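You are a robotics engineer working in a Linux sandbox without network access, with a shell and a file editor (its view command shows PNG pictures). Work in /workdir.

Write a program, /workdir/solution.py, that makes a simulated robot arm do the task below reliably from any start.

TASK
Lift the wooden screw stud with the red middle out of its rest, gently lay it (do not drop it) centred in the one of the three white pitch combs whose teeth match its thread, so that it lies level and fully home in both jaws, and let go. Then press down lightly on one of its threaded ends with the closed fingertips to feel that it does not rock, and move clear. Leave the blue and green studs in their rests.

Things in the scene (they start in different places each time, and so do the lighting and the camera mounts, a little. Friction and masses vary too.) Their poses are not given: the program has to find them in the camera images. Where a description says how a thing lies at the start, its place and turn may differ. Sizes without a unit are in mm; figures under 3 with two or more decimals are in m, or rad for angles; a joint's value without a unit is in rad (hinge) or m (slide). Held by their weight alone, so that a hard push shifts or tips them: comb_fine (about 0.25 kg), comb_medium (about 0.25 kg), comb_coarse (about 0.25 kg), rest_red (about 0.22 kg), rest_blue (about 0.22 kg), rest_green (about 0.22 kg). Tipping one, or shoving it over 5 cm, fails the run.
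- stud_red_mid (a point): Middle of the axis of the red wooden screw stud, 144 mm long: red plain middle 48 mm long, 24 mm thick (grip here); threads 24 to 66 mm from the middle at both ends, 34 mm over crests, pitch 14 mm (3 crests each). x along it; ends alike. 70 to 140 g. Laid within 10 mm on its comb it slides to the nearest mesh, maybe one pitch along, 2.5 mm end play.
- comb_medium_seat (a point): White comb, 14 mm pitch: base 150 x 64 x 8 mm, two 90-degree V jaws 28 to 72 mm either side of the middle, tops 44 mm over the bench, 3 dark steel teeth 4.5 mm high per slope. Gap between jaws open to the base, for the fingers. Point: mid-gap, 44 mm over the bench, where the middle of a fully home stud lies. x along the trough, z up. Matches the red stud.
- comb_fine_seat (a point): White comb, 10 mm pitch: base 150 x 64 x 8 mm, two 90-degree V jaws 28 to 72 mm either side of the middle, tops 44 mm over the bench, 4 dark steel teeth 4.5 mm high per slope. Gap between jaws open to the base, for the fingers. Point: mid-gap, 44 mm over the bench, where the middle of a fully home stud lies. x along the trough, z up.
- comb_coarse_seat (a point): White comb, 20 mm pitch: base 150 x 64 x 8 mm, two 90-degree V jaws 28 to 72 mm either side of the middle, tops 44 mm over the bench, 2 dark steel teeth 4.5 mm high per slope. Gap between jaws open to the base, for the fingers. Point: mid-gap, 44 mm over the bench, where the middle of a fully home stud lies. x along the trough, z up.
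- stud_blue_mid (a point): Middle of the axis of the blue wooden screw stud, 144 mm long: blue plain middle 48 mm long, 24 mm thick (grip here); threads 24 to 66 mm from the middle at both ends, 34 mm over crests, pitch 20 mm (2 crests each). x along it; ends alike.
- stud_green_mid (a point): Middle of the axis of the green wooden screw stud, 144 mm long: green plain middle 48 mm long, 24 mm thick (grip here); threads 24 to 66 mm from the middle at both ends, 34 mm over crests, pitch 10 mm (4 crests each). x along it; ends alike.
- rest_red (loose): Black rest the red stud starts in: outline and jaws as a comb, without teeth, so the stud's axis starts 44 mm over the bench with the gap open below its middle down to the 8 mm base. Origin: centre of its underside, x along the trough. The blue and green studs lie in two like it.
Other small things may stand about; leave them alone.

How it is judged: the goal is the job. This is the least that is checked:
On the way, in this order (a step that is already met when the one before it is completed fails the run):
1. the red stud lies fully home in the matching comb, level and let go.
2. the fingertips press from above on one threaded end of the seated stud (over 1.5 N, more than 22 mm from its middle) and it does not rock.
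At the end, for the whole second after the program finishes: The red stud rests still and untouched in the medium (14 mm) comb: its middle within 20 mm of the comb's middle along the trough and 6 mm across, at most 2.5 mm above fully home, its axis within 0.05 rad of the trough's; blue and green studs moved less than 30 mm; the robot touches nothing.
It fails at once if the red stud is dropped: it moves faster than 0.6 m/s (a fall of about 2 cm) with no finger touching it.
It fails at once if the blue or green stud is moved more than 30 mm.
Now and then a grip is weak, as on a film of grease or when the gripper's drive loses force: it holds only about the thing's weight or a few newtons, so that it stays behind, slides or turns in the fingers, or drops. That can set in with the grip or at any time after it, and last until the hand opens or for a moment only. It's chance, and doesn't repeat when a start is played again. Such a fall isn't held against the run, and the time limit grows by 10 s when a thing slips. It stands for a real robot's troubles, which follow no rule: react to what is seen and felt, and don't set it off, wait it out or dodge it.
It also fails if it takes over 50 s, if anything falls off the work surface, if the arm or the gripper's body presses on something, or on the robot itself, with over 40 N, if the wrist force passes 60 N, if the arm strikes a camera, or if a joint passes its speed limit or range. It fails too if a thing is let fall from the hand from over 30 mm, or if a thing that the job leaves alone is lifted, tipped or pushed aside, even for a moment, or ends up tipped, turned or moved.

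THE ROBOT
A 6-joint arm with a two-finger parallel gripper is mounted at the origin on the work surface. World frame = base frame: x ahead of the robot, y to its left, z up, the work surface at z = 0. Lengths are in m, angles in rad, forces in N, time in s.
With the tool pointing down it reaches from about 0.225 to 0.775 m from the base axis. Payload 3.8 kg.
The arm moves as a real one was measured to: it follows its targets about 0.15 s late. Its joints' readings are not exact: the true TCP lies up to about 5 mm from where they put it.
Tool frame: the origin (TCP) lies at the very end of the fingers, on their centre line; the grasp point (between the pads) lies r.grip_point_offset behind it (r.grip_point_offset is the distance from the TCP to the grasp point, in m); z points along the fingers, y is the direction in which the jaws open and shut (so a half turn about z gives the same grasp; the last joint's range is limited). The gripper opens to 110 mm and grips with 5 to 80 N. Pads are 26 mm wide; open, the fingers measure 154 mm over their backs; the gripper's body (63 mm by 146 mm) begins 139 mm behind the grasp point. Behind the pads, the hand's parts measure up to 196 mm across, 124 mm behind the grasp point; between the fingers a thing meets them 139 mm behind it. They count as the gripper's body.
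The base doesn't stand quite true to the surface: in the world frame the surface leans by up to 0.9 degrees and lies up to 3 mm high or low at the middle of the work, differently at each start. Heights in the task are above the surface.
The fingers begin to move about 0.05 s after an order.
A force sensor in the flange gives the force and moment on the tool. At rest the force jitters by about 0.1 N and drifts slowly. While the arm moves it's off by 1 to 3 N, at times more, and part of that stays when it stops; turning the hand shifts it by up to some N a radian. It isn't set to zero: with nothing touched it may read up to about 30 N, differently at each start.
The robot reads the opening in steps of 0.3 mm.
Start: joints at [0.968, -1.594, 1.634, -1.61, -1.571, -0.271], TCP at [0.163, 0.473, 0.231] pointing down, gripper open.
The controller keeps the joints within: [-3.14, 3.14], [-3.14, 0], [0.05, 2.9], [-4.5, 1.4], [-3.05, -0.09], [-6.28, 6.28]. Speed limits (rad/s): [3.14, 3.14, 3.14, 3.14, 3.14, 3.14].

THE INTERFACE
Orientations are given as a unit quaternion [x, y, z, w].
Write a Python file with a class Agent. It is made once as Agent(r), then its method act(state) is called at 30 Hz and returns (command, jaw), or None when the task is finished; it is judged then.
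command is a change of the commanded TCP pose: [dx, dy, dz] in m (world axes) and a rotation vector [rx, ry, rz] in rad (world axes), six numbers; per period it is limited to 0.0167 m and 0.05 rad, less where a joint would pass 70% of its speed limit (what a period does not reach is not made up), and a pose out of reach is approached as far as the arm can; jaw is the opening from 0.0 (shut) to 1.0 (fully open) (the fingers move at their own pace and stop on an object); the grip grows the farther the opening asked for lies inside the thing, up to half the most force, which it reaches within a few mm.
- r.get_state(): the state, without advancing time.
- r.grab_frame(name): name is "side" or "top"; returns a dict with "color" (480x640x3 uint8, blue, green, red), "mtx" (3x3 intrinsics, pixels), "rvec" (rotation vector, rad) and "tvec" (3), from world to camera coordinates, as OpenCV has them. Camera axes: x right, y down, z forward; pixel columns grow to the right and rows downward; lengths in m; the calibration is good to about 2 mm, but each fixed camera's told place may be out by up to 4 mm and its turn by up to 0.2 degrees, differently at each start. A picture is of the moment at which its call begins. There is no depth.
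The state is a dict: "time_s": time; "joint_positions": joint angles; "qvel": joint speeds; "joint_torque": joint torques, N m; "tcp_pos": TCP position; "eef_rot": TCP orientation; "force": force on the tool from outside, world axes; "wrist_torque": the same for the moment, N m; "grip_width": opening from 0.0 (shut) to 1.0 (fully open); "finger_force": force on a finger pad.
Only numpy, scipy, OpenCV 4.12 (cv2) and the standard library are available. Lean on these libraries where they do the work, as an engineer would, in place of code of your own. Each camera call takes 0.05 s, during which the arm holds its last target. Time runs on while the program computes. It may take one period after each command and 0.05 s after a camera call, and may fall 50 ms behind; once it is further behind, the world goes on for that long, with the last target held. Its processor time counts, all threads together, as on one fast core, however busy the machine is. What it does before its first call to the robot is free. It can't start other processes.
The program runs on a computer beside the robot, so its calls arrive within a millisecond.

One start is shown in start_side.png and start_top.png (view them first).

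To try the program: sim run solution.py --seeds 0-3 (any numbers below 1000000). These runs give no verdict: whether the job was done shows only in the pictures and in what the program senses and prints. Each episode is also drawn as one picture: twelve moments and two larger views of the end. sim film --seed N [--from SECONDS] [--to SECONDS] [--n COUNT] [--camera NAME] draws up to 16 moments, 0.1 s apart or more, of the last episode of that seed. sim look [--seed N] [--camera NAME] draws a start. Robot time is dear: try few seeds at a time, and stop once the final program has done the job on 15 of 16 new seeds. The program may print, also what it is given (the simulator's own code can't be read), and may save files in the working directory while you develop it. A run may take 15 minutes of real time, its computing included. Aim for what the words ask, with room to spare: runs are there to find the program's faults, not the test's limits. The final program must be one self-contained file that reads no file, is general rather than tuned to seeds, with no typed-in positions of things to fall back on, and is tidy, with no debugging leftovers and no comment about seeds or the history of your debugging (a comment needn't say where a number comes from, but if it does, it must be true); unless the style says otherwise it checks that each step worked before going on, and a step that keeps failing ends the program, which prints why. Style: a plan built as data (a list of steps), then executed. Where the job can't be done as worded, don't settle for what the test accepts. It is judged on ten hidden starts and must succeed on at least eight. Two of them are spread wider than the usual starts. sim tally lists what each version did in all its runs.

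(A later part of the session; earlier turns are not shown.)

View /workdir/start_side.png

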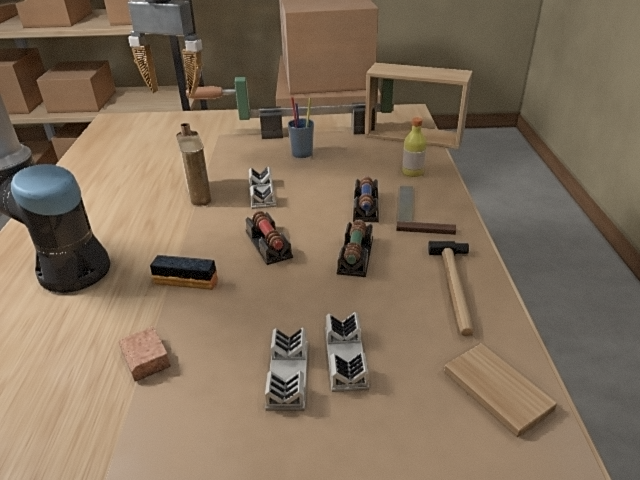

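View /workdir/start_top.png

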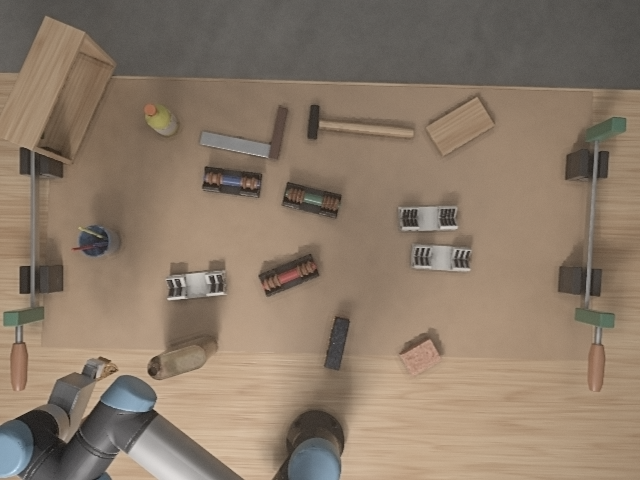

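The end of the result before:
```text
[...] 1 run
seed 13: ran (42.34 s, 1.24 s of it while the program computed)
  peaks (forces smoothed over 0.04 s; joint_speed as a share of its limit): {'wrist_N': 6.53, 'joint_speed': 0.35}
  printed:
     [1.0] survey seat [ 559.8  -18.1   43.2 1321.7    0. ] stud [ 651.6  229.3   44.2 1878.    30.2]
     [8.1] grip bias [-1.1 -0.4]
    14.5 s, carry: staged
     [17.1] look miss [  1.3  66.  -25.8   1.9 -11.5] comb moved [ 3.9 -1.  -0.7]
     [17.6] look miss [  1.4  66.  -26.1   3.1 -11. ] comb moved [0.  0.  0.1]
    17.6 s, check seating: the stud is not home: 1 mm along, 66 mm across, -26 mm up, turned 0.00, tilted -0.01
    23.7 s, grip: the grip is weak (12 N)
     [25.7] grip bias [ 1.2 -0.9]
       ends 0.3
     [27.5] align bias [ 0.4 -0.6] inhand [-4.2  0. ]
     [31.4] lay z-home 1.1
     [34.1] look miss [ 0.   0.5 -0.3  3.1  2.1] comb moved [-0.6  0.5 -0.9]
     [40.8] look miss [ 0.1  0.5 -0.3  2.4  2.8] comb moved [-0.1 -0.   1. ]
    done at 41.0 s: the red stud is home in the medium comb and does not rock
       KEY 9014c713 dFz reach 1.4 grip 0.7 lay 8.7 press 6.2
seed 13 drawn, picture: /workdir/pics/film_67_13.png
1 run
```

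```bash
cd /workdir; cat solution.py | sed -n 1,330p; awk 'length>120{print FILENAME": "FNR}' solution.py
```

```bash
cd /workdir; sed -n '330,$p' solution.py
```

```text
"""Lay the red screw stud in the comb that matches its thread, then press on it to feel that it is home.

Things are found by drawing models of them into the camera pictures and adjusting the models until
they match. The job is the list of steps PLAN, near the end of the file, which Agent.execute runs.
A pose is (x, y, z, yaw, pitch): a point and the direction of a stud's axis through it.
"""
from collections import Counter, deque, namedtuple
from itertools import combinations, product

import cv2
import numpy as np
from scipy.optimize import least_squares
from scipy.spatial.transform import Rotation

cv2.setNumThreads(1)

# ---------------------------------------------------------------- the things
MM = 1e-3
SEAT_HEIGHT = 44 * MM           # stud axis over the bench, in a rest or fully home
CREST_RADIUS = 17 * MM
RED_PITCH = 14                  # mm
TEETH = {10: 4, 14: 3, 20: 2}   # pitch in mm: teeth per slope
UP = np.array([0.0, 0.0, 1.0])
SUPERSAMPLE = 4
PAINT, WOOD = 255, 254          # labels of the stud's surfaces in a drawing


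class Failure(Exception):
    """A step did not work; the message says why."""


class StudLost(Failure):
    """The stud is not where it was thought to be."""


def heading(yaw, pitch=0.0):
    return np.array([np.cos(yaw) * np.cos(pitch), np.sin(yaw) * np.cos(pitch), np.sin(pitch)])


def wrap_half_turn(angle):
    return (angle + np.pi / 2) % np.pi - np.pi / 2


def turned_like(pose, yaw):
    """The same pose of a thing whose ends are alike, described with the yaw nearest to the given one."""
    nearest = yaw + wrap_half_turn(pose[3] - yaw)
    return np.r_[pose[:3], nearest, pose[4] * np.sign(np.cos(nearest - pose[3]))]


def hand_axes(pose):
    """The tool's axes, as columns, when it holds a stud of this pose from above."""
    x, y = heading(*pose[3:]), heading(pose[3] - np.pi / 2)
    return np.c_[x, y, np.cross(x, y)]


def turn_z(yaw):
    c, s = np.cos(yaw), np.sin(yaw)
    return np.array([[c, -s, 0.0], [s, c, 0.0], [0.0, 0.0, 1.0]])


# ---------------------------------------------------------------- cameras and drawing
class Camera:
    def __init__(self, matrix, rotation, centre):
        self.matrix, self.rotation, self.centre = matrix, rotation, centre

    @classmethod
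    def from_frame(cls, frame):
        rotation = cv2.Rodrigues(np.asarray(frame["rvec"], float))[0]
        return cls(np.asarray(frame["mtx"], float), rotation, -rotation.T @ np.ravel(frame["tvec"]))

    def adjusted(self, shift, turn):
        return Camera(self.matrix, self.rotation @ cv2.Rodrigues(turn)[0], self.centre + shift)

    def project(self, points):
        p = (np.asarray(points) - self.centre) @ (self.matrix @ self.rotation).T
        return p[..., :2] / p[..., 2:]

    def at_height(self, pixel, z):
        ray = np.linalg.solve(self.matrix @ self.rotation, [pixel[0], pixel[1], 1.0])
        return self.centre + ray * (z - self.centre[2]) / ray[2]


class Window:
    """The part of a picture around some points, in which models are drawn and compared."""

    def __init__(self, camera, image, points, margin):
        pixels = camera.project(points).reshape(-1, 2)
        limit = np.array(image.shape[1::-1])
        self.corner = np.clip(pixels.min(0).astype(int) - margin, 0, limit - 8)
        end = np.clip(pixels.max(0).astype(int) + margin + 1, self.corner + 8, limit)
        self.camera, self.size = camera, tuple(int(n) for n in end - self.corner)
        self.image = image[self.corner[1]:end[1], self.corner[0]:end[0]]

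    def canvas(self):
        return np.zeros((self.size[1] * SUPERSAMPLE, self.size[0] * SUPERSAMPLE), np.uint8)

    def vertices(self, points):
        """Canvas coordinates with four fractional bits."""
        pixels = (self.camera.project(points) - self.corner + 0.5) * SUPERSAMPLE - 0.5
        return np.round(pixels * 16).astype(np.int32)

    def shrink(self, canvas, blur):
        small = cv2.resize(canvas, self.size, interpolation=cv2.INTER_AREA)
        return cv2.GaussianBlur(small.astype(np.float32), (0, 0), blur)


# ---------------------------------------------------------------- combs
def prism(x0, x1, section):
    """The six faces of a four-sided prism along x; section is anticlockwise in (y, z)."""
    a, b = ([(x, y, z) for y, z in section] for x in (x0, x1))
    sides = [[a[i], a[(i + 1) % 4], b[(i + 1) % 4], b[i]] for i in range(4)]
    return np.array(sides + [a[::-1], b]) * MM


class CombModel:
    """Faces of a comb about its seat point. Like faces share a label, and so a colour."""
    BASE, FLOOR, WALL, SLOPE, TOOTH = range(5)

    def __init__(self, pitch):
        def box(y0, y1, z0, z1):
            return [(y0, z0), (y1, z0), (y1, z1), (y0, z1)]

        def on_slope(section, side):
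            return [(side * (a - b) / 2 ** 0.5, (a + b) / 2 ** 0.5 - 24) for a, b in section][::side]

        solids = [(prism(-75, 75, box(-32, 32, -44, -36)), self.BASE, 0, 0)]
        for end in (-1, 1):
            span = sorted((28 * end, 72 * end))
            solids.append((prism(*span, box(-31, 31, -36, -29)), self.FLOOR, end, 0))
            for side in (-1, 1):
                solids.append((prism(*span, box(*sorted((26 * side, 31 * side)), -36, -6)), self.WALL, end, side))
                solids.append((prism(*span, on_slope(box(0, 33.5, -6, 0), side)), self.SLOPE, end, side))
                for x in end * (24 + pitch * np.arange(1, TEETH[pitch] + 1)):
                    tooth = prism(x - pitch / 4, x + pitch / 4, on_slope(box(3, 31, 0, 4.5), side))
                    solids.append((tooth, self.TOOTH, end, side))
        self.faces = np.concatenate([s[0] for s in solids])
        self.part, self.end, self.side = (np.repeat([s[i] for s in solids], 6) for i in (1, 2, 3))
        self.normals = np.cross(self.faces[:, 1] - self.faces[:, 0], self.faces[:, 2] - self.faces[:, 1])
        self.labels = 1 + np.tile(np.arange(6), len(solids)) + 6 * self.part + 30 * (self.side > 0)
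        self.is_tooth = np.zeros(256, bool)
        self.is_tooth[self.labels[self.part == self.TOOTH]] = True

    def draw(self, window, seat, yaw):
        turn = turn_z(yaw)
        eye = (window.camera.centre - seat) @ turn
        facing = np.einsum("ij,ij->i", self.normals, eye - self.faces[:, 0]) > 0
        order = np.lexsort((self.part, self.side * eye[1], self.part > self.FLOOR, self.end * eye[0],
                            self.part > self.BASE))
        vertices = window.vertices(self.faces @ turn.T + seat)
        canvas = window.canvas()
        for i in order[facing[order]]:
            cv2.fillConvexPoly(canvas, vertices[i], int(self.labels[i]), cv2.LINE_8, 4)
        return canvas


COMB_MODELS = {pitch: CombModel(pitch) for pitch in TEETH}


def whiteness(image):
    """Blue, which tells white from the tan bench, less a little red."""
    return (image[..., 0] - 0.3 * image[..., 2]).astype(np.float32)


def comb_candidates(camera, image, count):
    """Rough (x, y, yaw) of the best matches to: grey all over, bright gap, dark teeth each side."""
    cell = 4 * MM
    xs, ys = np.arange(0.1, 0.9, cell), np.arange(-0.65, 0.65, cell)
    grid = np.stack(np.broadcast_arrays(xs[None], ys[:, None], 0.6 * SEAT_HEIGHT), -1)
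    plan = cv2.remap(image, camera.project(grid).astype(np.float32), None, cv2.INTER_LINEAR,
                     borderMode=cv2.BORDER_REPLICATE)
    bench = cv2.medianBlur(plan.astype(np.uint8), 61).astype(np.float32) + 1
    blue, _, red = cv2.split(plan / bench)
    bright, neutral = np.minimum(blue, 1.6), np.clip((blue - red) / (blue + red + 0.1) * 8, -0.3, 1)
    u, v = np.meshgrid(*[np.arange(-20, 21) * cell / MM] * 2)
    yaws = np.arange(20) * np.pi / 20
    scores = []
    for yaw in yaws:
        x, y = u * np.cos(yaw) + v * np.sin(yaw), np.abs(v * np.cos(yaw) - u * np.sin(yaw))

        def mean(feature, region):
            return cv2.filter2D(feature, -1, region.astype(np.float32) / region.sum())
        gap = mean(bright, (np.abs(x) < 26) & (y < 26))
        jaws = np.maximum(*[mean(bright, (np.abs(x - end) < 16) & (y < 18)) for end in (-52, 52)])
        grey = np.minimum(*[mean(neutral, (np.abs(x - end) < 36) & (y < 30)) for end in (-36, 36)])
        scores.append(np.clip(gap - jaws, 0, 0.5) * np.clip(grey, 0, None) * gap)
    scores = np.array(scores)
    best, found = scores.max(0), []
    for _ in range(count):
        row, column = np.unravel_index(best.argmax(), best.shape)
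        found.append((xs[column], ys[row], yaws[scores[:, row, column].argmax()]))
        cv2.circle(best, (int(column), int(row)), int(55 * MM / cell), 0, -1)
    return found


def fit_comb(camera, image, model, pose, search=0, height=SEAT_HEIGHT, stud=None):
    """Refine (x, y, yaw) of a comb in one picture; also give how well the drawing matches (0 to 1).

    search is how many pixels off the given pose may be; stud is the pose of a stud that may lie on it.
    """
    pose = np.array(pose, float)

    def draw(p):
        canvas = model.draw(window, np.array([p[0], p[1], height]), p[2])
        return canvas if stud is None else draw_stud(window, stud, canvas)

    def frame(margin):
        corners = model.faces @ turn_z(pose[2]).T + [pose[0], pose[1], height]
        return Window(camera, image, corners, margin)

    if search:
        window = frame(3)
        labels = draw(pose)
        template = window.shrink(np.uint8(~model.is_tooth[labels]) * 255, 0.8)
        mask = np.uint8(window.shrink(np.uint8((labels > 0) & (labels < WOOD)) * 255, 0.8) > 200)
        wide = frame(3 + search)
        match = cv2.matchTemplate(whiteness(wide.image), template, cv2.TM_CCOEFF_NORMED, mask=mask)
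        shift = np.array(cv2.minMaxLoc(np.nan_to_num(match, posinf=0))[3]) + wide.corner - window.corner
        pose[:2] = camera.at_height(camera.project([pose[0], pose[1], height]) + shift, height)[:2]
    window = frame(6)
    seen = np.clip(whiteness(window.image), 0, 255)
    fine = cv2.resize(seen, None, fx=SUPERSAMPLE, fy=SUPERSAMPLE, interpolation=cv2.INTER_CUBIC)
    steps = np.array([0.7 * MM, 0.7 * MM, 0.012])
    for blur in (1.5, 1.0, 0.6, 0.6, 0.6, 0.6):
        labels = draw(pose)
        shades = np.bincount(labels.ravel(), fine.ravel(), 256) / np.maximum(np.bincount(labels.ravel(), None, 256), 1)
        shades = np.clip(shades, 0, 255).astype(np.uint8)
        drawn = window.shrink(cv2.LUT(labels, shades), blur)
        near = window.shrink(np.uint8(labels > 0) * 255, 1.0) > 12
        error = (cv2.GaussianBlur(seen, (0, 0), blur - 0.2) - drawn)[near]
        slopes = np.stack([(window.shrink(cv2.LUT(draw(pose + d), shades), blur)
                            - window.shrink(cv2.LUT(draw(pose - d), shades), blur))[near] / 2
                           for d in np.diag(steps)], 1)
        weight = 1 / np.sqrt(1 + (error / (2 * error.std())) ** 2)
        pose += steps * np.clip(np.linalg.lstsq(slopes * weight[:, None], error * weight, rcond=None)[0], -5, 5)
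    return pose, 1 - error.var() / (error + drawn[near]).var()


def find_combs(camera, image):
    """The (x, y, yaw) of each comb by pitch: the best-matching three that do not overlap."""
    fits = {pitch: [] for pitch in TEETH}
    for rough in comb_candidates(camera, image, 8):
        for pitch, model in COMB_MODELS.items():
            fits[pitch].append(fit_comb(camera, image, model, rough, search=5))
    choices = [c for c in product(*fits.values())
               if all(np.linalg.norm(a[0][:2] - b[0][:2]) > 60 * MM for a, b in combinations(c, 2))]
    if not choices:
        raise Failure("three separate combs are not to be seen")
    best = dict(zip(TEETH, max(choices, key=lambda c: sum(match for _, match in c))))
    if best[RED_PITCH][1] < 0.5:
        raise Failure("nothing looks enough like the medium comb")
    return {pitch: pose for pitch, (pose, _) in best.items()}


def reconcile(cameras, sightings):
    """Most likely cameras, bench plane and seat points, given each comb's pixel in each camera.

    A pixel is NaN where the comb was not made out. Camera errors and the bench's lean are kept small.
    """
    names = list(cameras)
    start = np.array([cameras["top"].at_height(p, SEAT_HEIGHT)[:2] for p in sightings["top"]])
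    middle = start.mean(0)
    spread = np.r_[np.tile([2 * MM] * 3 + [0.0017] * 3, 2), 0.008, 0.008, 2.5 * MM]

    def unpack(v):
        errors = v[:15] * spread
        adjusted = {n: cameras[n].adjusted(*errors[6 * i:6 * i + 6].reshape(2, 3)) for i, n in enumerate(names)}
        xy = start + v[15:].reshape(-1, 2) * MM

        def bench(at):
            return (at - middle) @ errors[12:14] + errors[14]
        return adjusted, bench, np.c_[xy, bench(xy) + SEAT_HEIGHT]

    def residuals(v):
        adjusted, _, seats = unpack(v)
        misses = [(adjusted[n].project(seats) - sightings[n]).ravel() / 0.25 for n in names]
        return np.nan_to_num(np.concatenate([v[:15]] + misses))

    return unpack(least_squares(residuals, np.zeros(15 + start.size), loss="soft_l1", f_scale=2.0).x)


# ---------------------------------------------------------------- the red stud
def stud_sections():
    """The stud as cone sections along its axis: (x0, radius0, x1, radius1, label), in mm."""
    half = [(66, 11, 72, 11, PAINT)]
    for crest in (31, 45, 59):
        half += [(crest - 7, 12, crest - 1, 17, WOOD), (crest - 1, 17, crest + 7, 12, WOOD)]
    mirrored = [(-x1, r1, -x0, r0, label) for x0, r0, x1, r1, label in half]
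    return np.array(sorted(half + mirrored + [(-24, 12, 24, 12, PAINT)]), float)


STUD_SECTIONS = stud_sections()
RING = np.linspace(0, 2 * np.pi, 16, endpoint=False)
REDNESS_OF_LABEL = np.zeros(256, np.uint8)
REDNESS_OF_LABEL[[PAINT, WOOD]] = 255, 40
# Corners of one finger shut on the stud, in the tool's axes about the grasp point.
FINGER = np.array([(x, y, z) for x in (-13, 13) for y, z in ((11, 19), (14, 19), (45, -60), (11, -60))]) * MM


def redness(image):
    """High on red paint, slight on the wooden threads, nil on the bench and on all that is grey."""
    blue, green, red = cv2.split(image)
    return np.maximum(red - green - np.abs(green - blue), 0)


def unshaded_redness(image):
    """Redness evened out for shadow, such as the hand casts on the stud that it holds."""
    return redness(image) * 130 / (cv2.GaussianBlur(image[..., 2], (0, 0), 2.5) + 1)


def draw_stud(window, pose, canvas):
    axis, across = heading(*pose[3:]), heading(pose[3] + np.pi / 2)
    ring = np.outer(np.cos(RING), across) + np.outer(np.sin(RING), np.cross(axis, across))
    x, radius = STUD_SECTIONS[:, [0, 2], None, None] * MM, STUD_SECTIONS[:, [1, 3], None, None] * MM
    vertices = window.vertices(pose[:3] + x * axis + radius * ring).reshape(len(x), -1, 2)
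    eye = (window.camera.centre - pose[:3]) @ axis
    for i in np.argsort(-np.abs(x.mean(1).ravel() - eye)):
        cv2.fillConvexPoly(canvas, cv2.convexHull(vertices[i]), int(STUD_SECTIONS[i, 4]), cv2.LINE_8, 4)
    return canvas


def expected_redness(window, pose, cover=None):
    """How red a stud at pose makes the window, behind the convex body with the corners cover."""
    canvas = draw_stud(window, pose, window.canvas())
    if cover is not None:
        cv2.fillConvexPoly(canvas, cv2.convexHull(window.vertices(cover)), 0, cv2.LINE_8, 4)
    return window.shrink(cv2.LUT(canvas, REDNESS_OF_LABEL), 1.6) / 255


def stud_window(camera, red, centre):
    return Window(camera, red, centre + 70 * MM * np.vstack([np.eye(3), -np.eye(3)]), 16)
solution.py: 739
solution.py: 781
```

```text
    return Window(camera, red, centre + 70 * MM * np.vstack([np.eye(3), -np.eye(3)]), 16)


def explained(window, drawn):
    """The redness that a drawing accounts for, as a sum of squares."""
    return (drawn * window.image).sum() ** 2 / max((drawn ** 2).sum(), 1e-6)


def likeness(window, drawn):
    """The share of the redness in and around a drawing that it accounts for."""
    around = cv2.dilate(drawn, np.ones((7, 7), np.uint8)) > 0.05
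    return explained(window, drawn) / ((window.image[around] ** 2).sum() + 20.0 * around.sum() + 1e-6)


def fit_redness(windows, draw, starts, steps):
    """Gauss-Newton from the best of starts, until draw(window, parameters) matches in all windows."""
    best = np.array(max(starts, key=lambda p: sum(explained(w, draw(w, p)) for w in windows)), float)
    for _ in range(8):
        errors, slopes = [], []
        for w in windows:
            drawn = draw(w, best)
            gain = (drawn * w.image).sum() / max((drawn ** 2).sum(), 1e-6)
            errors.append((w.image - gain * drawn).ravel())
            slopes.append(np.stack([gain / 2 * (draw(w, best + d) - draw(w, best - d)).ravel() for d in steps], 1))
        best += np.clip(np.linalg.lstsq(np.vstack(slopes), np.concatenate(errors), rcond=1e-3)[0], -4, 4) @ steps
    return best, [likeness(w, draw(w, best)) for w in windows]


def find_stud(cameras, images, bench):
    """The pose of the red stud, wherever it lies."""
    images = {name: image * np.float32(180 / np.percentile(image[::8, ::8, 2], 70)) for name, image in images.items()}
    red = {name: redness(image) for name, image in images.items()}
    strength = cv2.blur(red["top"], (7, 7)) / (cv2.blur(images["top"].sum(2), (7, 7)) + 30)
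    steps = np.diag([MM, MM, MM, 0.02, 0.02])
    found = []
    for _ in range(4):
        _, peak, _, pixel = cv2.minMaxLoc(strength)
        cv2.circle(strength, pixel, 20, 0, -1)
        centre = cameras["top"].at_height(pixel, SEAT_HEIGHT)
        if peak < 0.07:
            break
        top = stud_window(cameras["top"], red["top"], centre)
        starts = [np.r_[centre, yaw, 0] for yaw in np.arange(16) * np.pi / 16]
        pose, (match,) = fit_redness([top], expected_redness, starts, steps[[0, 1, 3]])
        if match > 0.6:
            found.append((match * min(peak, 0.15), pose, top))
    if not found:
        raise StudLost("the red stud is not to be seen")
    _, pose, top = max(found, key=lambda f: f[0])
    side = stud_window(cameras["side"], red["side"], pose[:3])
    pixel, lowest = top.camera.project(pose[:3]), bench(pose[:2]) + CREST_RADIUS
    starts = [np.r_[top.camera.at_height(pixel, lowest + rise), pose[3], pitch]
              for rise in np.arange(0, 64, 9) * MM for pitch in (0, -0.2, 0.2, -0.4, 0.4)]
    pose, matches = fit_redness([top, side], expected_redness, starts, steps)
    if min(matches) < 0.55:     # hidden from the side, so it lies low behind something
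        return starts[0]
    return pose


def find_held_stud(camera, image, hand):
    """The stud's pose in a hand whose grasp point is expected at the pose hand, from one picture.

    One picture gives no depth: the stud is moved only across the line of sight, up or down, and in pitch.
    """
    sight = camera.centre - hand[:3]
    sideways = np.cross(UP, sight) / np.linalg.norm(sight[:2])
    axes = hand_axes(hand)
    finger = (FINGER * [1, np.sign(sight @ axes[:, 1]), 1]) @ axes.T + hand[:3]

    def pose(p):
        return hand + np.r_[p[0] * sideways + p[1] * UP, 0, p[2]]

    def draw(window, p):
        return expected_redness(window, pose(p), finger + p[0] * sideways)

    starts = list(product(np.array([-4, 0, 4]) * MM, np.array([-18, -12, -6, 0, 6]) * MM, np.arange(-4, 5) * 0.15))
    window = stud_window(camera, unshaded_redness(image), hand[:3])
    best, (match,) = fit_redness([window], draw, starts, np.diag([MM, MM, 0.02]))
    return pose(best), match


def find_held_ends(camera, image, pose):
    """How far along its axis a held stud is from pose, by the red ends that show past the wrist from above."""
    axis, red = np.r_[heading(*pose[3:]), 0, 0], unshaded_redness(image)

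    def draw(window, p):
        return expected_redness(window, pose + p[0] * axis)

    shifts, weights = [], []
    for end in (-1, 1):
        window = Window(camera, red, (pose + end * 70 * MM * axis)[:3], 9)
        best, (match,) = fit_redness([window], draw, np.arange(-12, 13, 3)[:, None] * MM, np.array([[MM]]))
        if match > 0.5 and abs(best[0]) < 14 * MM:
            shifts.append(best[0] + end * 1.1 * MM)     # an end alone is seen a little too far in
            weights.append(explained(window, draw(window, best)))
    return np.average(shifts, weights=weights) if shifts else 0.0


# ---------------------------------------------------------------- the arm
RATE = 30
FULL_OPENING = 110 * MM
STUD_WIDTH = 23 * MM            # the opening at which the pads first touch the stud's middle
APPROACH_OPENING = 54 * MM
NARROW_OPENING = 42 * MM        # for letting go, and for a stud that lies low between other things
GRIP_OPENING = 16 * MM
EASED_OPENING = 22.2 * MM
FIRM_GRIP = 30.0                # N on a pad; a sound grip gives 40
TRAVEL_SPEED = 0.4
TURN_SPEED = 0.8
SENSOR_LEVER = 0.3              # from the force sensor to the pads
TRAVEL_HEIGHT = 0.27            # of the grasp point: the fingers pass over the tall things on the bench
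CARRY_HEIGHT = 0.115            # of the stud's axis over the bench: it passes over the other studs


def raised(pose, rise):
    return pose + np.r_[0, 0, rise, 0, 0]


def at_height(pose, z):
    return np.r_[pose[:2], z, pose[3:]]


def ease(share):
    return (1 - np.cos(np.pi * np.clip(share, 0, 1))) / 2


def ceiling(xy):
    """The travel height, lowered towards the edge of the arm's reach."""
    return np.interp(np.hypot(*xy), (0.62, 0.78), (TRAVEL_HEIGHT, 0.14))


class Arm:
    """Motions of the grasp point. Each is a generator that yields one (command, jaw) per period."""

    def __init__(self, tip_offset, state):
        self.tip_offset = tip_offset
        self.wrenches = deque(maxlen=6)
        self.sense(state)
        self.target = self.pose
        self.opening = self.width
        self.carrying = False

    def sense(self, state):
        self.time = state["time_s"]
        x, _, fingers = Rotation.from_quat(state["eef_rot"]).as_matrix().T
        self.position = state["tcp_pos"] - self.tip_offset * fingers
        self.pose = np.r_[self.position, np.arctan2(x[1], x[0]), np.arcsin(x[2])]
        self.width = state["grip_width"] * FULL_OPENING
        self.pad_force = state["finger_force"]
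        self.still = np.abs(state["qvel"]).max() < 0.015
        self.wrenches.append(np.r_[state["force"], state["wrist_torque"]])

    def wrench(self, samples=6):
        return np.mean(list(self.wrenches)[-samples:], 0)

    def has_stud(self):
        return self.width > GRIP_OPENING + 1.5 * MM

    def command(self, target):
        """Go on to target for one period."""
        old, new = hand_axes(self.target), hand_axes(target)
        shift = target[:3] - self.target[:3] + self.tip_offset * (new[:, 2] - old[:, 2])
        self.target = np.array(target, float)
        yield np.r_[shift, Rotation.from_matrix(new @ old.T).as_rotvec()], self.opening / FULL_OPENING
        if self.carrying and not self.has_stud():
            self.carrying = False
            raise StudLost("the stud slipped out of the fingers")

    def hold(self, seconds):
        for _ in range(round(seconds * RATE)):
            yield from self.command(self.target)

    def set_opening(self, opening, speed):
        while abs(opening - self.opening) > 1e-6:
            self.opening += np.clip(opening - self.opening, -speed / RATE, speed / RATE)
            yield from self.command(self.target)

    def move(self, goal, speed, via_height=None):
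        """Go to goal in a straight line, or up, across at via_height and down with the corners rounded."""
        start, goal = self.target, turned_like(goal, self.target[3])
        corners = [start, goal]
        if via_height is not None:
            corners[1:1] = [at_height(p, max(min(via_height, ceiling(p[:2])), p[2])) for p in (start, goal)]
        legs = np.diff(corners, axis=0)
        lengths = np.maximum(np.linalg.norm(legs[:, :3], axis=1), np.abs(legs[:, 3:]).max(1) * speed / TURN_SPEED)
        durations = np.maximum(np.pi / 2 * lengths / speed, np.sqrt(3.5 * lengths) + 0.05)
        overlaps = np.minimum(0.3, 0.4 * np.minimum(durations[:-1], durations[1:]))
        begins = np.r_[0, np.cumsum(durations[:-1] - overlaps)]
        free = self.wrench()[:3]
        for period in range(1, int((begins[-1] + durations[-1]) * RATE) + 2):
            yield from self.command(start + ease((period / RATE - begins) / durations) @ legs)
            if np.linalg.norm(self.wrench(2)[:3] - free) > 15:
                yield from self.stop()
                raise Failure("the hand ran into something")

    def stop(self):
        """Take the target back to where the hand is, so that it does not run on by its lag."""
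        while np.linalg.norm(back := self.position - self.target[:3]) > 12 * MM:
            yield from self.command(self.target + np.r_[back * 12 * MM / np.linalg.norm(back), 0, 0])
        yield from self.command(np.r_[self.position, self.target[3:]])

    def settle(self):
        """Wait for the arm to come to rest on its target, making up commands that were cut short."""
        goal = self.target
        for _ in range(3):
            yield from self.hold(0.25)
            for _ in range(RATE // 2):
                if self.still:
                    break
                yield from self.command(self.target)
            reached = turned_like(self.pose, goal[3])
            if np.all(np.abs(reached - goal) < [1.5 * MM, 1.5 * MM, 1.5 * MM, 0.01, 0.01]):
                return
            self.target = reached
            yield from self.move(goal, 0.1)
        raise Failure("the hand does not get to where it is sent")

    def feel_down(self, lowest, speed, force, zero):
        """Go down until the upward force exceeds zero by force, or to lowest. Returns whether it touched."""
        while self.position[2] > lowest + 0.5 * MM:
            if self.wrench(2)[2] - zero[2] > force:
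                yield from self.stop()
                return True
            if self.target[2] <= lowest and self.still:
                break
            yield from self.command(at_height(self.target, max(self.target[2] - speed / RATE, lowest)))
        return False


# ---------------------------------------------------------------- the steps
TIME_LIMIT = 50.0
RELAY_TIME = 24.0               # s to lay the stud anew, press on it and move clear
PRESS_OFFSET = 45 * MM          # from the stud's middle to the middle crest of a thread
PRESS_FORCE = 4.5
# Along, across, up, yaw, pitch. Height is seen poorly, but a stud that rides on the teeth is also off along.
HOME_TOLERANCE = np.array([4.2 * MM, 4 * MM, 7 * MM, 0.05, 0.07])


class Job:
    """What is known of the scene, and the steps. A step raises Failure unless it finds that it worked.

    Poses of things are as the cameras have them; bias is what to add to bring the hand there.
    """

    def __init__(self, robot, arm):
        self.robot, self.arm = robot, arm
        self.cameras = self.bench = self.seat = self.stud = None
        self.bias = np.zeros(5)
        self.in_hand = np.zeros(5)      # the held stud's pose less the grasp point's

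    def picture(self, name):
        return self.robot.grab_frame(name)["color"].astype(np.float32)

    def survey(self):
        frames = {name: self.robot.grab_frame(name) for name in ("top", "side")}
        told = {name: Camera.from_frame(frame) for name, frame in frames.items()}
        images = {name: frame["color"].astype(np.float32) for name, frame in frames.items()}
        combs = find_combs(told["top"], images["top"])
        sightings = {"top": [], "side": []}
        for pitch, pose in combs.items():
            from_side, match = fit_comb(told["side"], images["side"], COMB_MODELS[pitch], pose, search=10)
            sightings["top"].append(told["top"].project(np.r_[pose[:2], SEAT_HEIGHT]))
            sightings["side"].append(told["side"].project(np.r_[from_side[:2], SEAT_HEIGHT]) if match > 0.5
                                     else np.full(2, np.nan))
        self.cameras, self.bench, seats = reconcile(told, sightings)
        self.seat = np.r_[seats[list(combs).index(RED_PITCH)], combs[RED_PITCH][2], 0]
        self.stud = find_stud(self.cameras, images, self.bench)
        yield from self.arm.hold(0.1)

    def reach(self):
        """Bring the open fingers down on both sides of the stud's middle."""
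        arm, stud = self.arm, self.stud.copy()
        if not 0.225 < np.hypot(*stud[:2]) < 0.8:
            raise Failure("the stud lies out of reach")
        stud[4] = np.clip(stud[4], -0.5, 0.5) if abs(stud[4]) > 0.08 else 0.0
        bench, axis = self.bench(stud[:2]), np.r_[heading(*stud[3:]), 0, 0]
        # On the comb the fingers must also fit between the jaws, so they keep a little towards its middle.
        to_seat = (self.seat - stud)[:3]
        first = np.clip(0.35 * to_seat @ axis[:3], -6 * MM, 6 * MM) if np.linalg.norm(to_seat) < 35 * MM else 0.0
        arm.opening = APPROACH_OPENING if stud[2] - bench > 35 * MM else NARROW_OPENING
        for along in (first, 7 * MM, -7 * MM):
            grasp = at_height(stud, max(stud[2], bench + arm.tip_offset + 4 * MM)) + along * axis + self.bias
            above = at_height(grasp, max(stud[2], bench + SEAT_HEIGHT) + arm.tip_offset + 28 * MM)
            far = np.linalg.norm(above[:2] - arm.target[:2]) > 30 * MM
            yield from arm.move(above, TRAVEL_SPEED, TRAVEL_HEIGHT if far else above[2])
            yield from arm.settle()
            if (yield from arm.feel_down(grasp[2], 0.03, 3.5, arm.wrench(3))):
                yield from arm.move(raised(arm.target, 2 * MM), 0.05)
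            if arm.target[2] - grasp[2] < 7 * MM:
                self.in_hand = np.r_[-along * axis[:2], stud[2] - arm.target[2], 0, 0]
                yield from arm.hold(0.15)
                return
        raise Failure("the fingers meet something before they are around the stud")

    def grip(self):
        """Close until one pad touches, centre the hand on the stud, and grip."""
        arm = self.arm
        zero, (along, across, _) = arm.wrench(3), hand_axes(arm.target).T
        while arm.opening > STUD_WIDTH + 1 * MM:
            yield from arm.set_opening(arm.opening - 0.8 * MM, 0.05)
            push = -(arm.wrench(1) - zero)[3:] @ along / SENSOR_LEVER
            if abs(push) > 0.3:
                arm.opening = arm.width
                shift = np.r_[np.sign(push) * max(arm.width - STUD_WIDTH, 0) / 2 * across, 0, 0]
                yield from arm.move(arm.target + shift, 0.05)
                yield from arm.hold(0.1)
                if np.linalg.norm(self.bias + shift) < 13 * MM:
                    self.bias += shift
                break
        yield from arm.set_opening(GRIP_OPENING, 0.04)
        yield from arm.hold(0.3)
        if not arm.has_stud():
            raise StudLost("the fingers closed on nothing")
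        if arm.width > STUD_WIDTH + 4 * MM:
            raise StudLost("the fingers closed on something thicker than the stud's middle")
        if arm.pad_force < FIRM_GRIP:
            raise Failure(f"the grip is weak ({arm.pad_force:.0f} N)")
        arm.carrying = True

    def lift(self):
        arm = self.arm
        height = max(self.bench(arm.target[:2]) + CARRY_HEIGHT, arm.target[2] + 40 * MM)
        for command in arm.move(at_height(arm.target, height), 0.15):
            yield command
            if arm.has_stud() and arm.pad_force < FIRM_GRIP:
                raise Failure(f"the grip has weakened ({arm.pad_force:.0f} N)")

    def home(self):
        """Where the hand holds the stud fully home in the comb."""
        return turned_like(self.seat, self.arm.target[3]) + self.bias - self.in_hand

    def carry(self):
        self.in_hand[:3] = turn_z(self.home()[3] - self.arm.target[3]) @ self.in_hand[:3]
        yield from self.arm.move(raised(self.home(), CARRY_HEIGHT - SEAT_HEIGHT), 0.25)

    def align(self):
        """See how the stud sits in the hand, and set it level and straight over the seat."""
        arm, side, top = self.arm, self.cameras["side"], self.cameras["top"]
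        for _ in range(3):
            yield from arm.settle()
            from_side, from_top = self.picture("side"), self.picture("top")
            expected = arm.target - self.bias + self.in_hand
            seen, match = find_held_stud(side, from_side, expected)
            if match < 0.4:
                return      # the fingers feel the stud, so it is laid by touch alone
            along = find_held_ends(top, from_top, seen)
            seen, _ = find_held_stud(side, from_side, expected + along * np.r_[heading(expected[3]), 0, 0])
            error = seen - expected
            self.bias[:2] -= error[:2]
            self.in_hand[2] += error[2]
            if abs(seen[4]) < 0.1:      # so slight a tilt may be shading, and beds in by itself
                return
            self.in_hand[4] = np.clip(self.in_hand[4] + error[4], -0.6, 0.6)
            yield from arm.move(raised(self.home(), CARRY_HEIGHT - SEAT_HEIGHT), 0.1)

    def lay(self):
        """Lower the stud until the comb bears it, then ease the grip so that it beds level in both jaws."""
        arm, home = self.arm, self.home()
        lowest = min(self.seat[2], home[2]) - 10 * MM
        yield from arm.move(raised(home, 28 * MM), 0.15)
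        yield from arm.settle()
        zero = arm.wrench(3)
        touched = yield from arm.feel_down(home[2] + 10 * MM, 0.025, 3.0, zero)
        if touched and arm.position[2] > home[2] + 18 * MM:
            raise Failure("the stud touched down well above its seat")
        if touched or (yield from arm.feel_down(lowest, 0.007, 3.0, zero)):
            yield from arm.set_opening(EASED_OPENING, 0.03)
            yield from arm.hold(0.25)
            yield from arm.feel_down(lowest, 0.005, 4.0, zero)
        elif arm.wrench()[2] - zero[2] < 0.5:     # a greasy grip slides, but the comb still takes the weight
            raise Failure("the comb was not felt under the stud")

    def let_go(self):
        """Open the fingers gently and draw them up from the stud."""
        arm = self.arm
        yield from self.loosen()
        height = max(self.bench(arm.target[:2]) + CARRY_HEIGHT - 20 * MM, arm.target[2] + 20 * MM)
        yield from arm.move(at_height(arm.target, height), 0.2)

    def loosen(self):
        arm = self.arm
        arm.carrying = False
        yield from arm.set_opening(max(arm.width + 6 * MM, arm.opening), 0.03)
        yield from arm.set_opening(max(NARROW_OPENING, arm.opening), 0.08)
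        yield from arm.hold(0.1)
        if arm.pad_force > 5:
            raise Failure("the fingers did not open")

    def put_down(self):
        """Lower a stud that cannot be carried on until something bears it."""
        arm = self.arm
        if arm.carrying:
            yield from arm.hold(0.3)
            zero, floor = arm.wrench(3), self.bench(arm.target[:2]) + arm.tip_offset + 3 * MM
            if np.linalg.norm(arm.target[:2] - self.stud[:2]) < 15 * MM:
                floor = self.stud[2] - self.in_hand[2] - 2 * MM
            elif np.linalg.norm(arm.target[:2] - self.seat[:2]) < 15 * MM:
                floor = self.seat[2] - self.in_hand[2] - 9 * MM
            yield from arm.feel_down(floor, 0.035, 2.0, zero)

    def back_up(self):
        height = self.bench(self.arm.target[:2]) + CARRY_HEIGHT
        yield from self.arm.move(at_height(self.arm.target, max(height, self.arm.target[2])), 0.15)

    def stand_back(self, wide=False):
        """Draw back towards the base until the wrist is out of the top camera's way."""
        eye = self.cameras["top"].centre
        at_wrist_height = eye + 0.55 * (self.seat[:3] - eye)
        x = 0.29 if wide else max(at_wrist_height[0] - 0.15, 0.29)
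        yield from self.arm.move(np.r_[x, at_wrist_height[1], TRAVEL_HEIGHT, self.arm.target[3], 0], TRAVEL_SPEED, TRAVEL_HEIGHT)
        yield from self.arm.hold(0.2)

    def stand_well_back(self):
        yield from self.stand_back(wide=True)

    def look(self):
        """Find the stud and the comb again; give how far the stud is from home: along, across, up, yaw, pitch."""
        images = {name: self.picture(name) for name in self.cameras}
        self.stud = turned_like(find_stud(self.cameras, images, self.bench), self.seat[3])
        comb, match = fit_comb(self.cameras["top"], images["top"], COMB_MODELS[RED_PITCH], self.seat[[0, 1, 3]],
                               search=8, height=self.seat[2], stud=self.stud)
        if match > 0.5:
            self.seat[[0, 1, 3]] = comb
        top = self.cameras["top"]
        over_seat = top.at_height(top.project(self.stud[:3]), self.seat[2])
        return np.r_[((over_seat - self.seat[:3]) @ turn_z(self.seat[3]))[:2], (self.stud - self.seat)[2:]]

    def check_seating(self):
        miss = self.look()
        for _ in range(10):     # a stud that is not home may still be rolling
            yield from self.arm.hold(0.05)
            if np.all(np.abs(miss) <= HOME_TOLERANCE):
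                return
            yield from self.arm.hold(0.2)
            before, miss = miss, self.look()
            if np.linalg.norm((miss - before)[:2]) < 1.5 * MM:
                break
        if abs(abs(miss[0]) - RED_PITCH * MM) < 4 * MM and self.arm.time > TIME_LIMIT - RELAY_TIME:
            print("the stud lies one pitch off centre, and there is no time to lay it anew")
            miss[0] = 0
        if np.any(np.abs(miss) > HOME_TOLERANCE):
            raise Failure("the stud is not home: %.0f mm along, %.0f mm across, %.0f mm up, turned %.2f, tilted %.2f"
                          % (*miss[:3] / MM, *miss[3:]))

    def press(self):
        """Press on a threaded end with the closed fingertips and feel whether it gives."""
        arm = self.arm
        offset = PRESS_OFFSET * heading(self.seat[3])
        point = min(self.seat[:3] + offset, self.seat[:3] - offset, key=lambda p: np.linalg.norm(p[:2]))
        touch = np.r_[point + (CREST_RADIUS + arm.tip_offset) * UP, self.seat[3:]] + self.bias
        arm.opening = 0.0
        yield from arm.move(raised(touch, 12 * MM), TRAVEL_SPEED, TRAVEL_HEIGHT if arm.target[2] > 0.13 else arm.target[2])
        yield from arm.settle()
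        yield from arm.hold(0.1)
        zero = arm.wrench(4)
        if not (yield from arm.feel_down(touch[2] - 9 * MM, 0.01, 1.2, zero)):
            raise Failure("the fingertips did not meet the stud")
        first_touch = arm.position[2]
        pressed = yield from arm.feel_down(first_touch - 3 * MM, 0.003, PRESS_FORCE, zero)
        arm_at_load = arm.position[2]
        yield from arm.hold(0.6)
        force = arm.wrench()[2] - zero[2]
        if not pressed or force < 2.2 or arm_at_load - arm.position[2] > 1 * MM:
            raise Failure(f"the stud gave way under the fingertips ({force:.1f} N)")
        yield from arm.move(raised(arm.target, 15 * MM), 0.1)


# action: the method of Job. If it fails, the methods in remedy are run and the plan resumes at the step
# named resume; a step that has failed tries times ends the program.
Step = namedtuple("Step", "name action remedy resume tries")
START_OVER = (Job.put_down, Job.let_go, Job.stand_well_back)

PLAN = [
    Step("survey", Job.survey, (), "survey", 3),
    Step("reach", Job.reach, (Job.back_up, Job.stand_well_back), "check seating", 3),
    Step("grip", Job.grip, (Job.loosen,), "grip", 4),
    Step("lift", Job.lift, (Job.put_down, Job.loosen), "grip", 3),
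    Step("carry", Job.carry, START_OVER, "check seating", 3),
    Step("align", Job.align, (), "align", 3),
    Step("lay", Job.lay, (Job.back_up,), "align", 3),
    Step("let go", Job.let_go, (), "let go", 2),
    Step("stand back", Job.stand_back, (), "stand back", 2),
    Step("check seating", Job.check_seating, (), "reach", 4),
    Step("press", Job.press, (Job.back_up, Job.stand_back), "check seating", 3),
    Step("move clear", Job.stand_back, (), "move clear", 2),
    Step("check again", Job.check_seating, (), "reach", 2),
]
# Whichever step loses the stud, the way on is to look where it lies.
WHEN_LOST = {"remedy": (Job.let_go, Job.stand_well_back), "resume": "check seating"}


class Agent:
    def __init__(self, r):
        self.robot = r
        self.arm = self.commands = None

    def act(self, state):
        if self.arm is None:
            self.arm = Arm(self.robot.grip_point_offset, state)
            self.commands = self.execute(PLAN, Job(self.robot, self.arm))
        else:
            self.arm.sense(state)
        return next(self.commands, None)

    def execute(self, plan, job):
        names = [step.name for step in plan]
        failures, index, remedy = Counter(), 0, ()
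        while index < len(plan):
            step = plan[index]
            try:
                for action in (*remedy, step.action):
                    yield from action(job)
                index, remedy = index + 1, ()
            except Failure as why:
                print(f"{self.arm.time:.1f} s, {step.name}: {why}")
                failures[step.name] += 1
                if failures[step.name] >= step.tries:
                    print(f"giving up: the step '{step.name}' keeps failing")
                    return
                if isinstance(why, StudLost):
                    step = step._replace(**WHEN_LOST)
                index, remedy = names.index(step.resume), step.remedy
        print(f"done at {self.arm.time:.1f} s: the red stud is home in the medium comb and does not rock")
```

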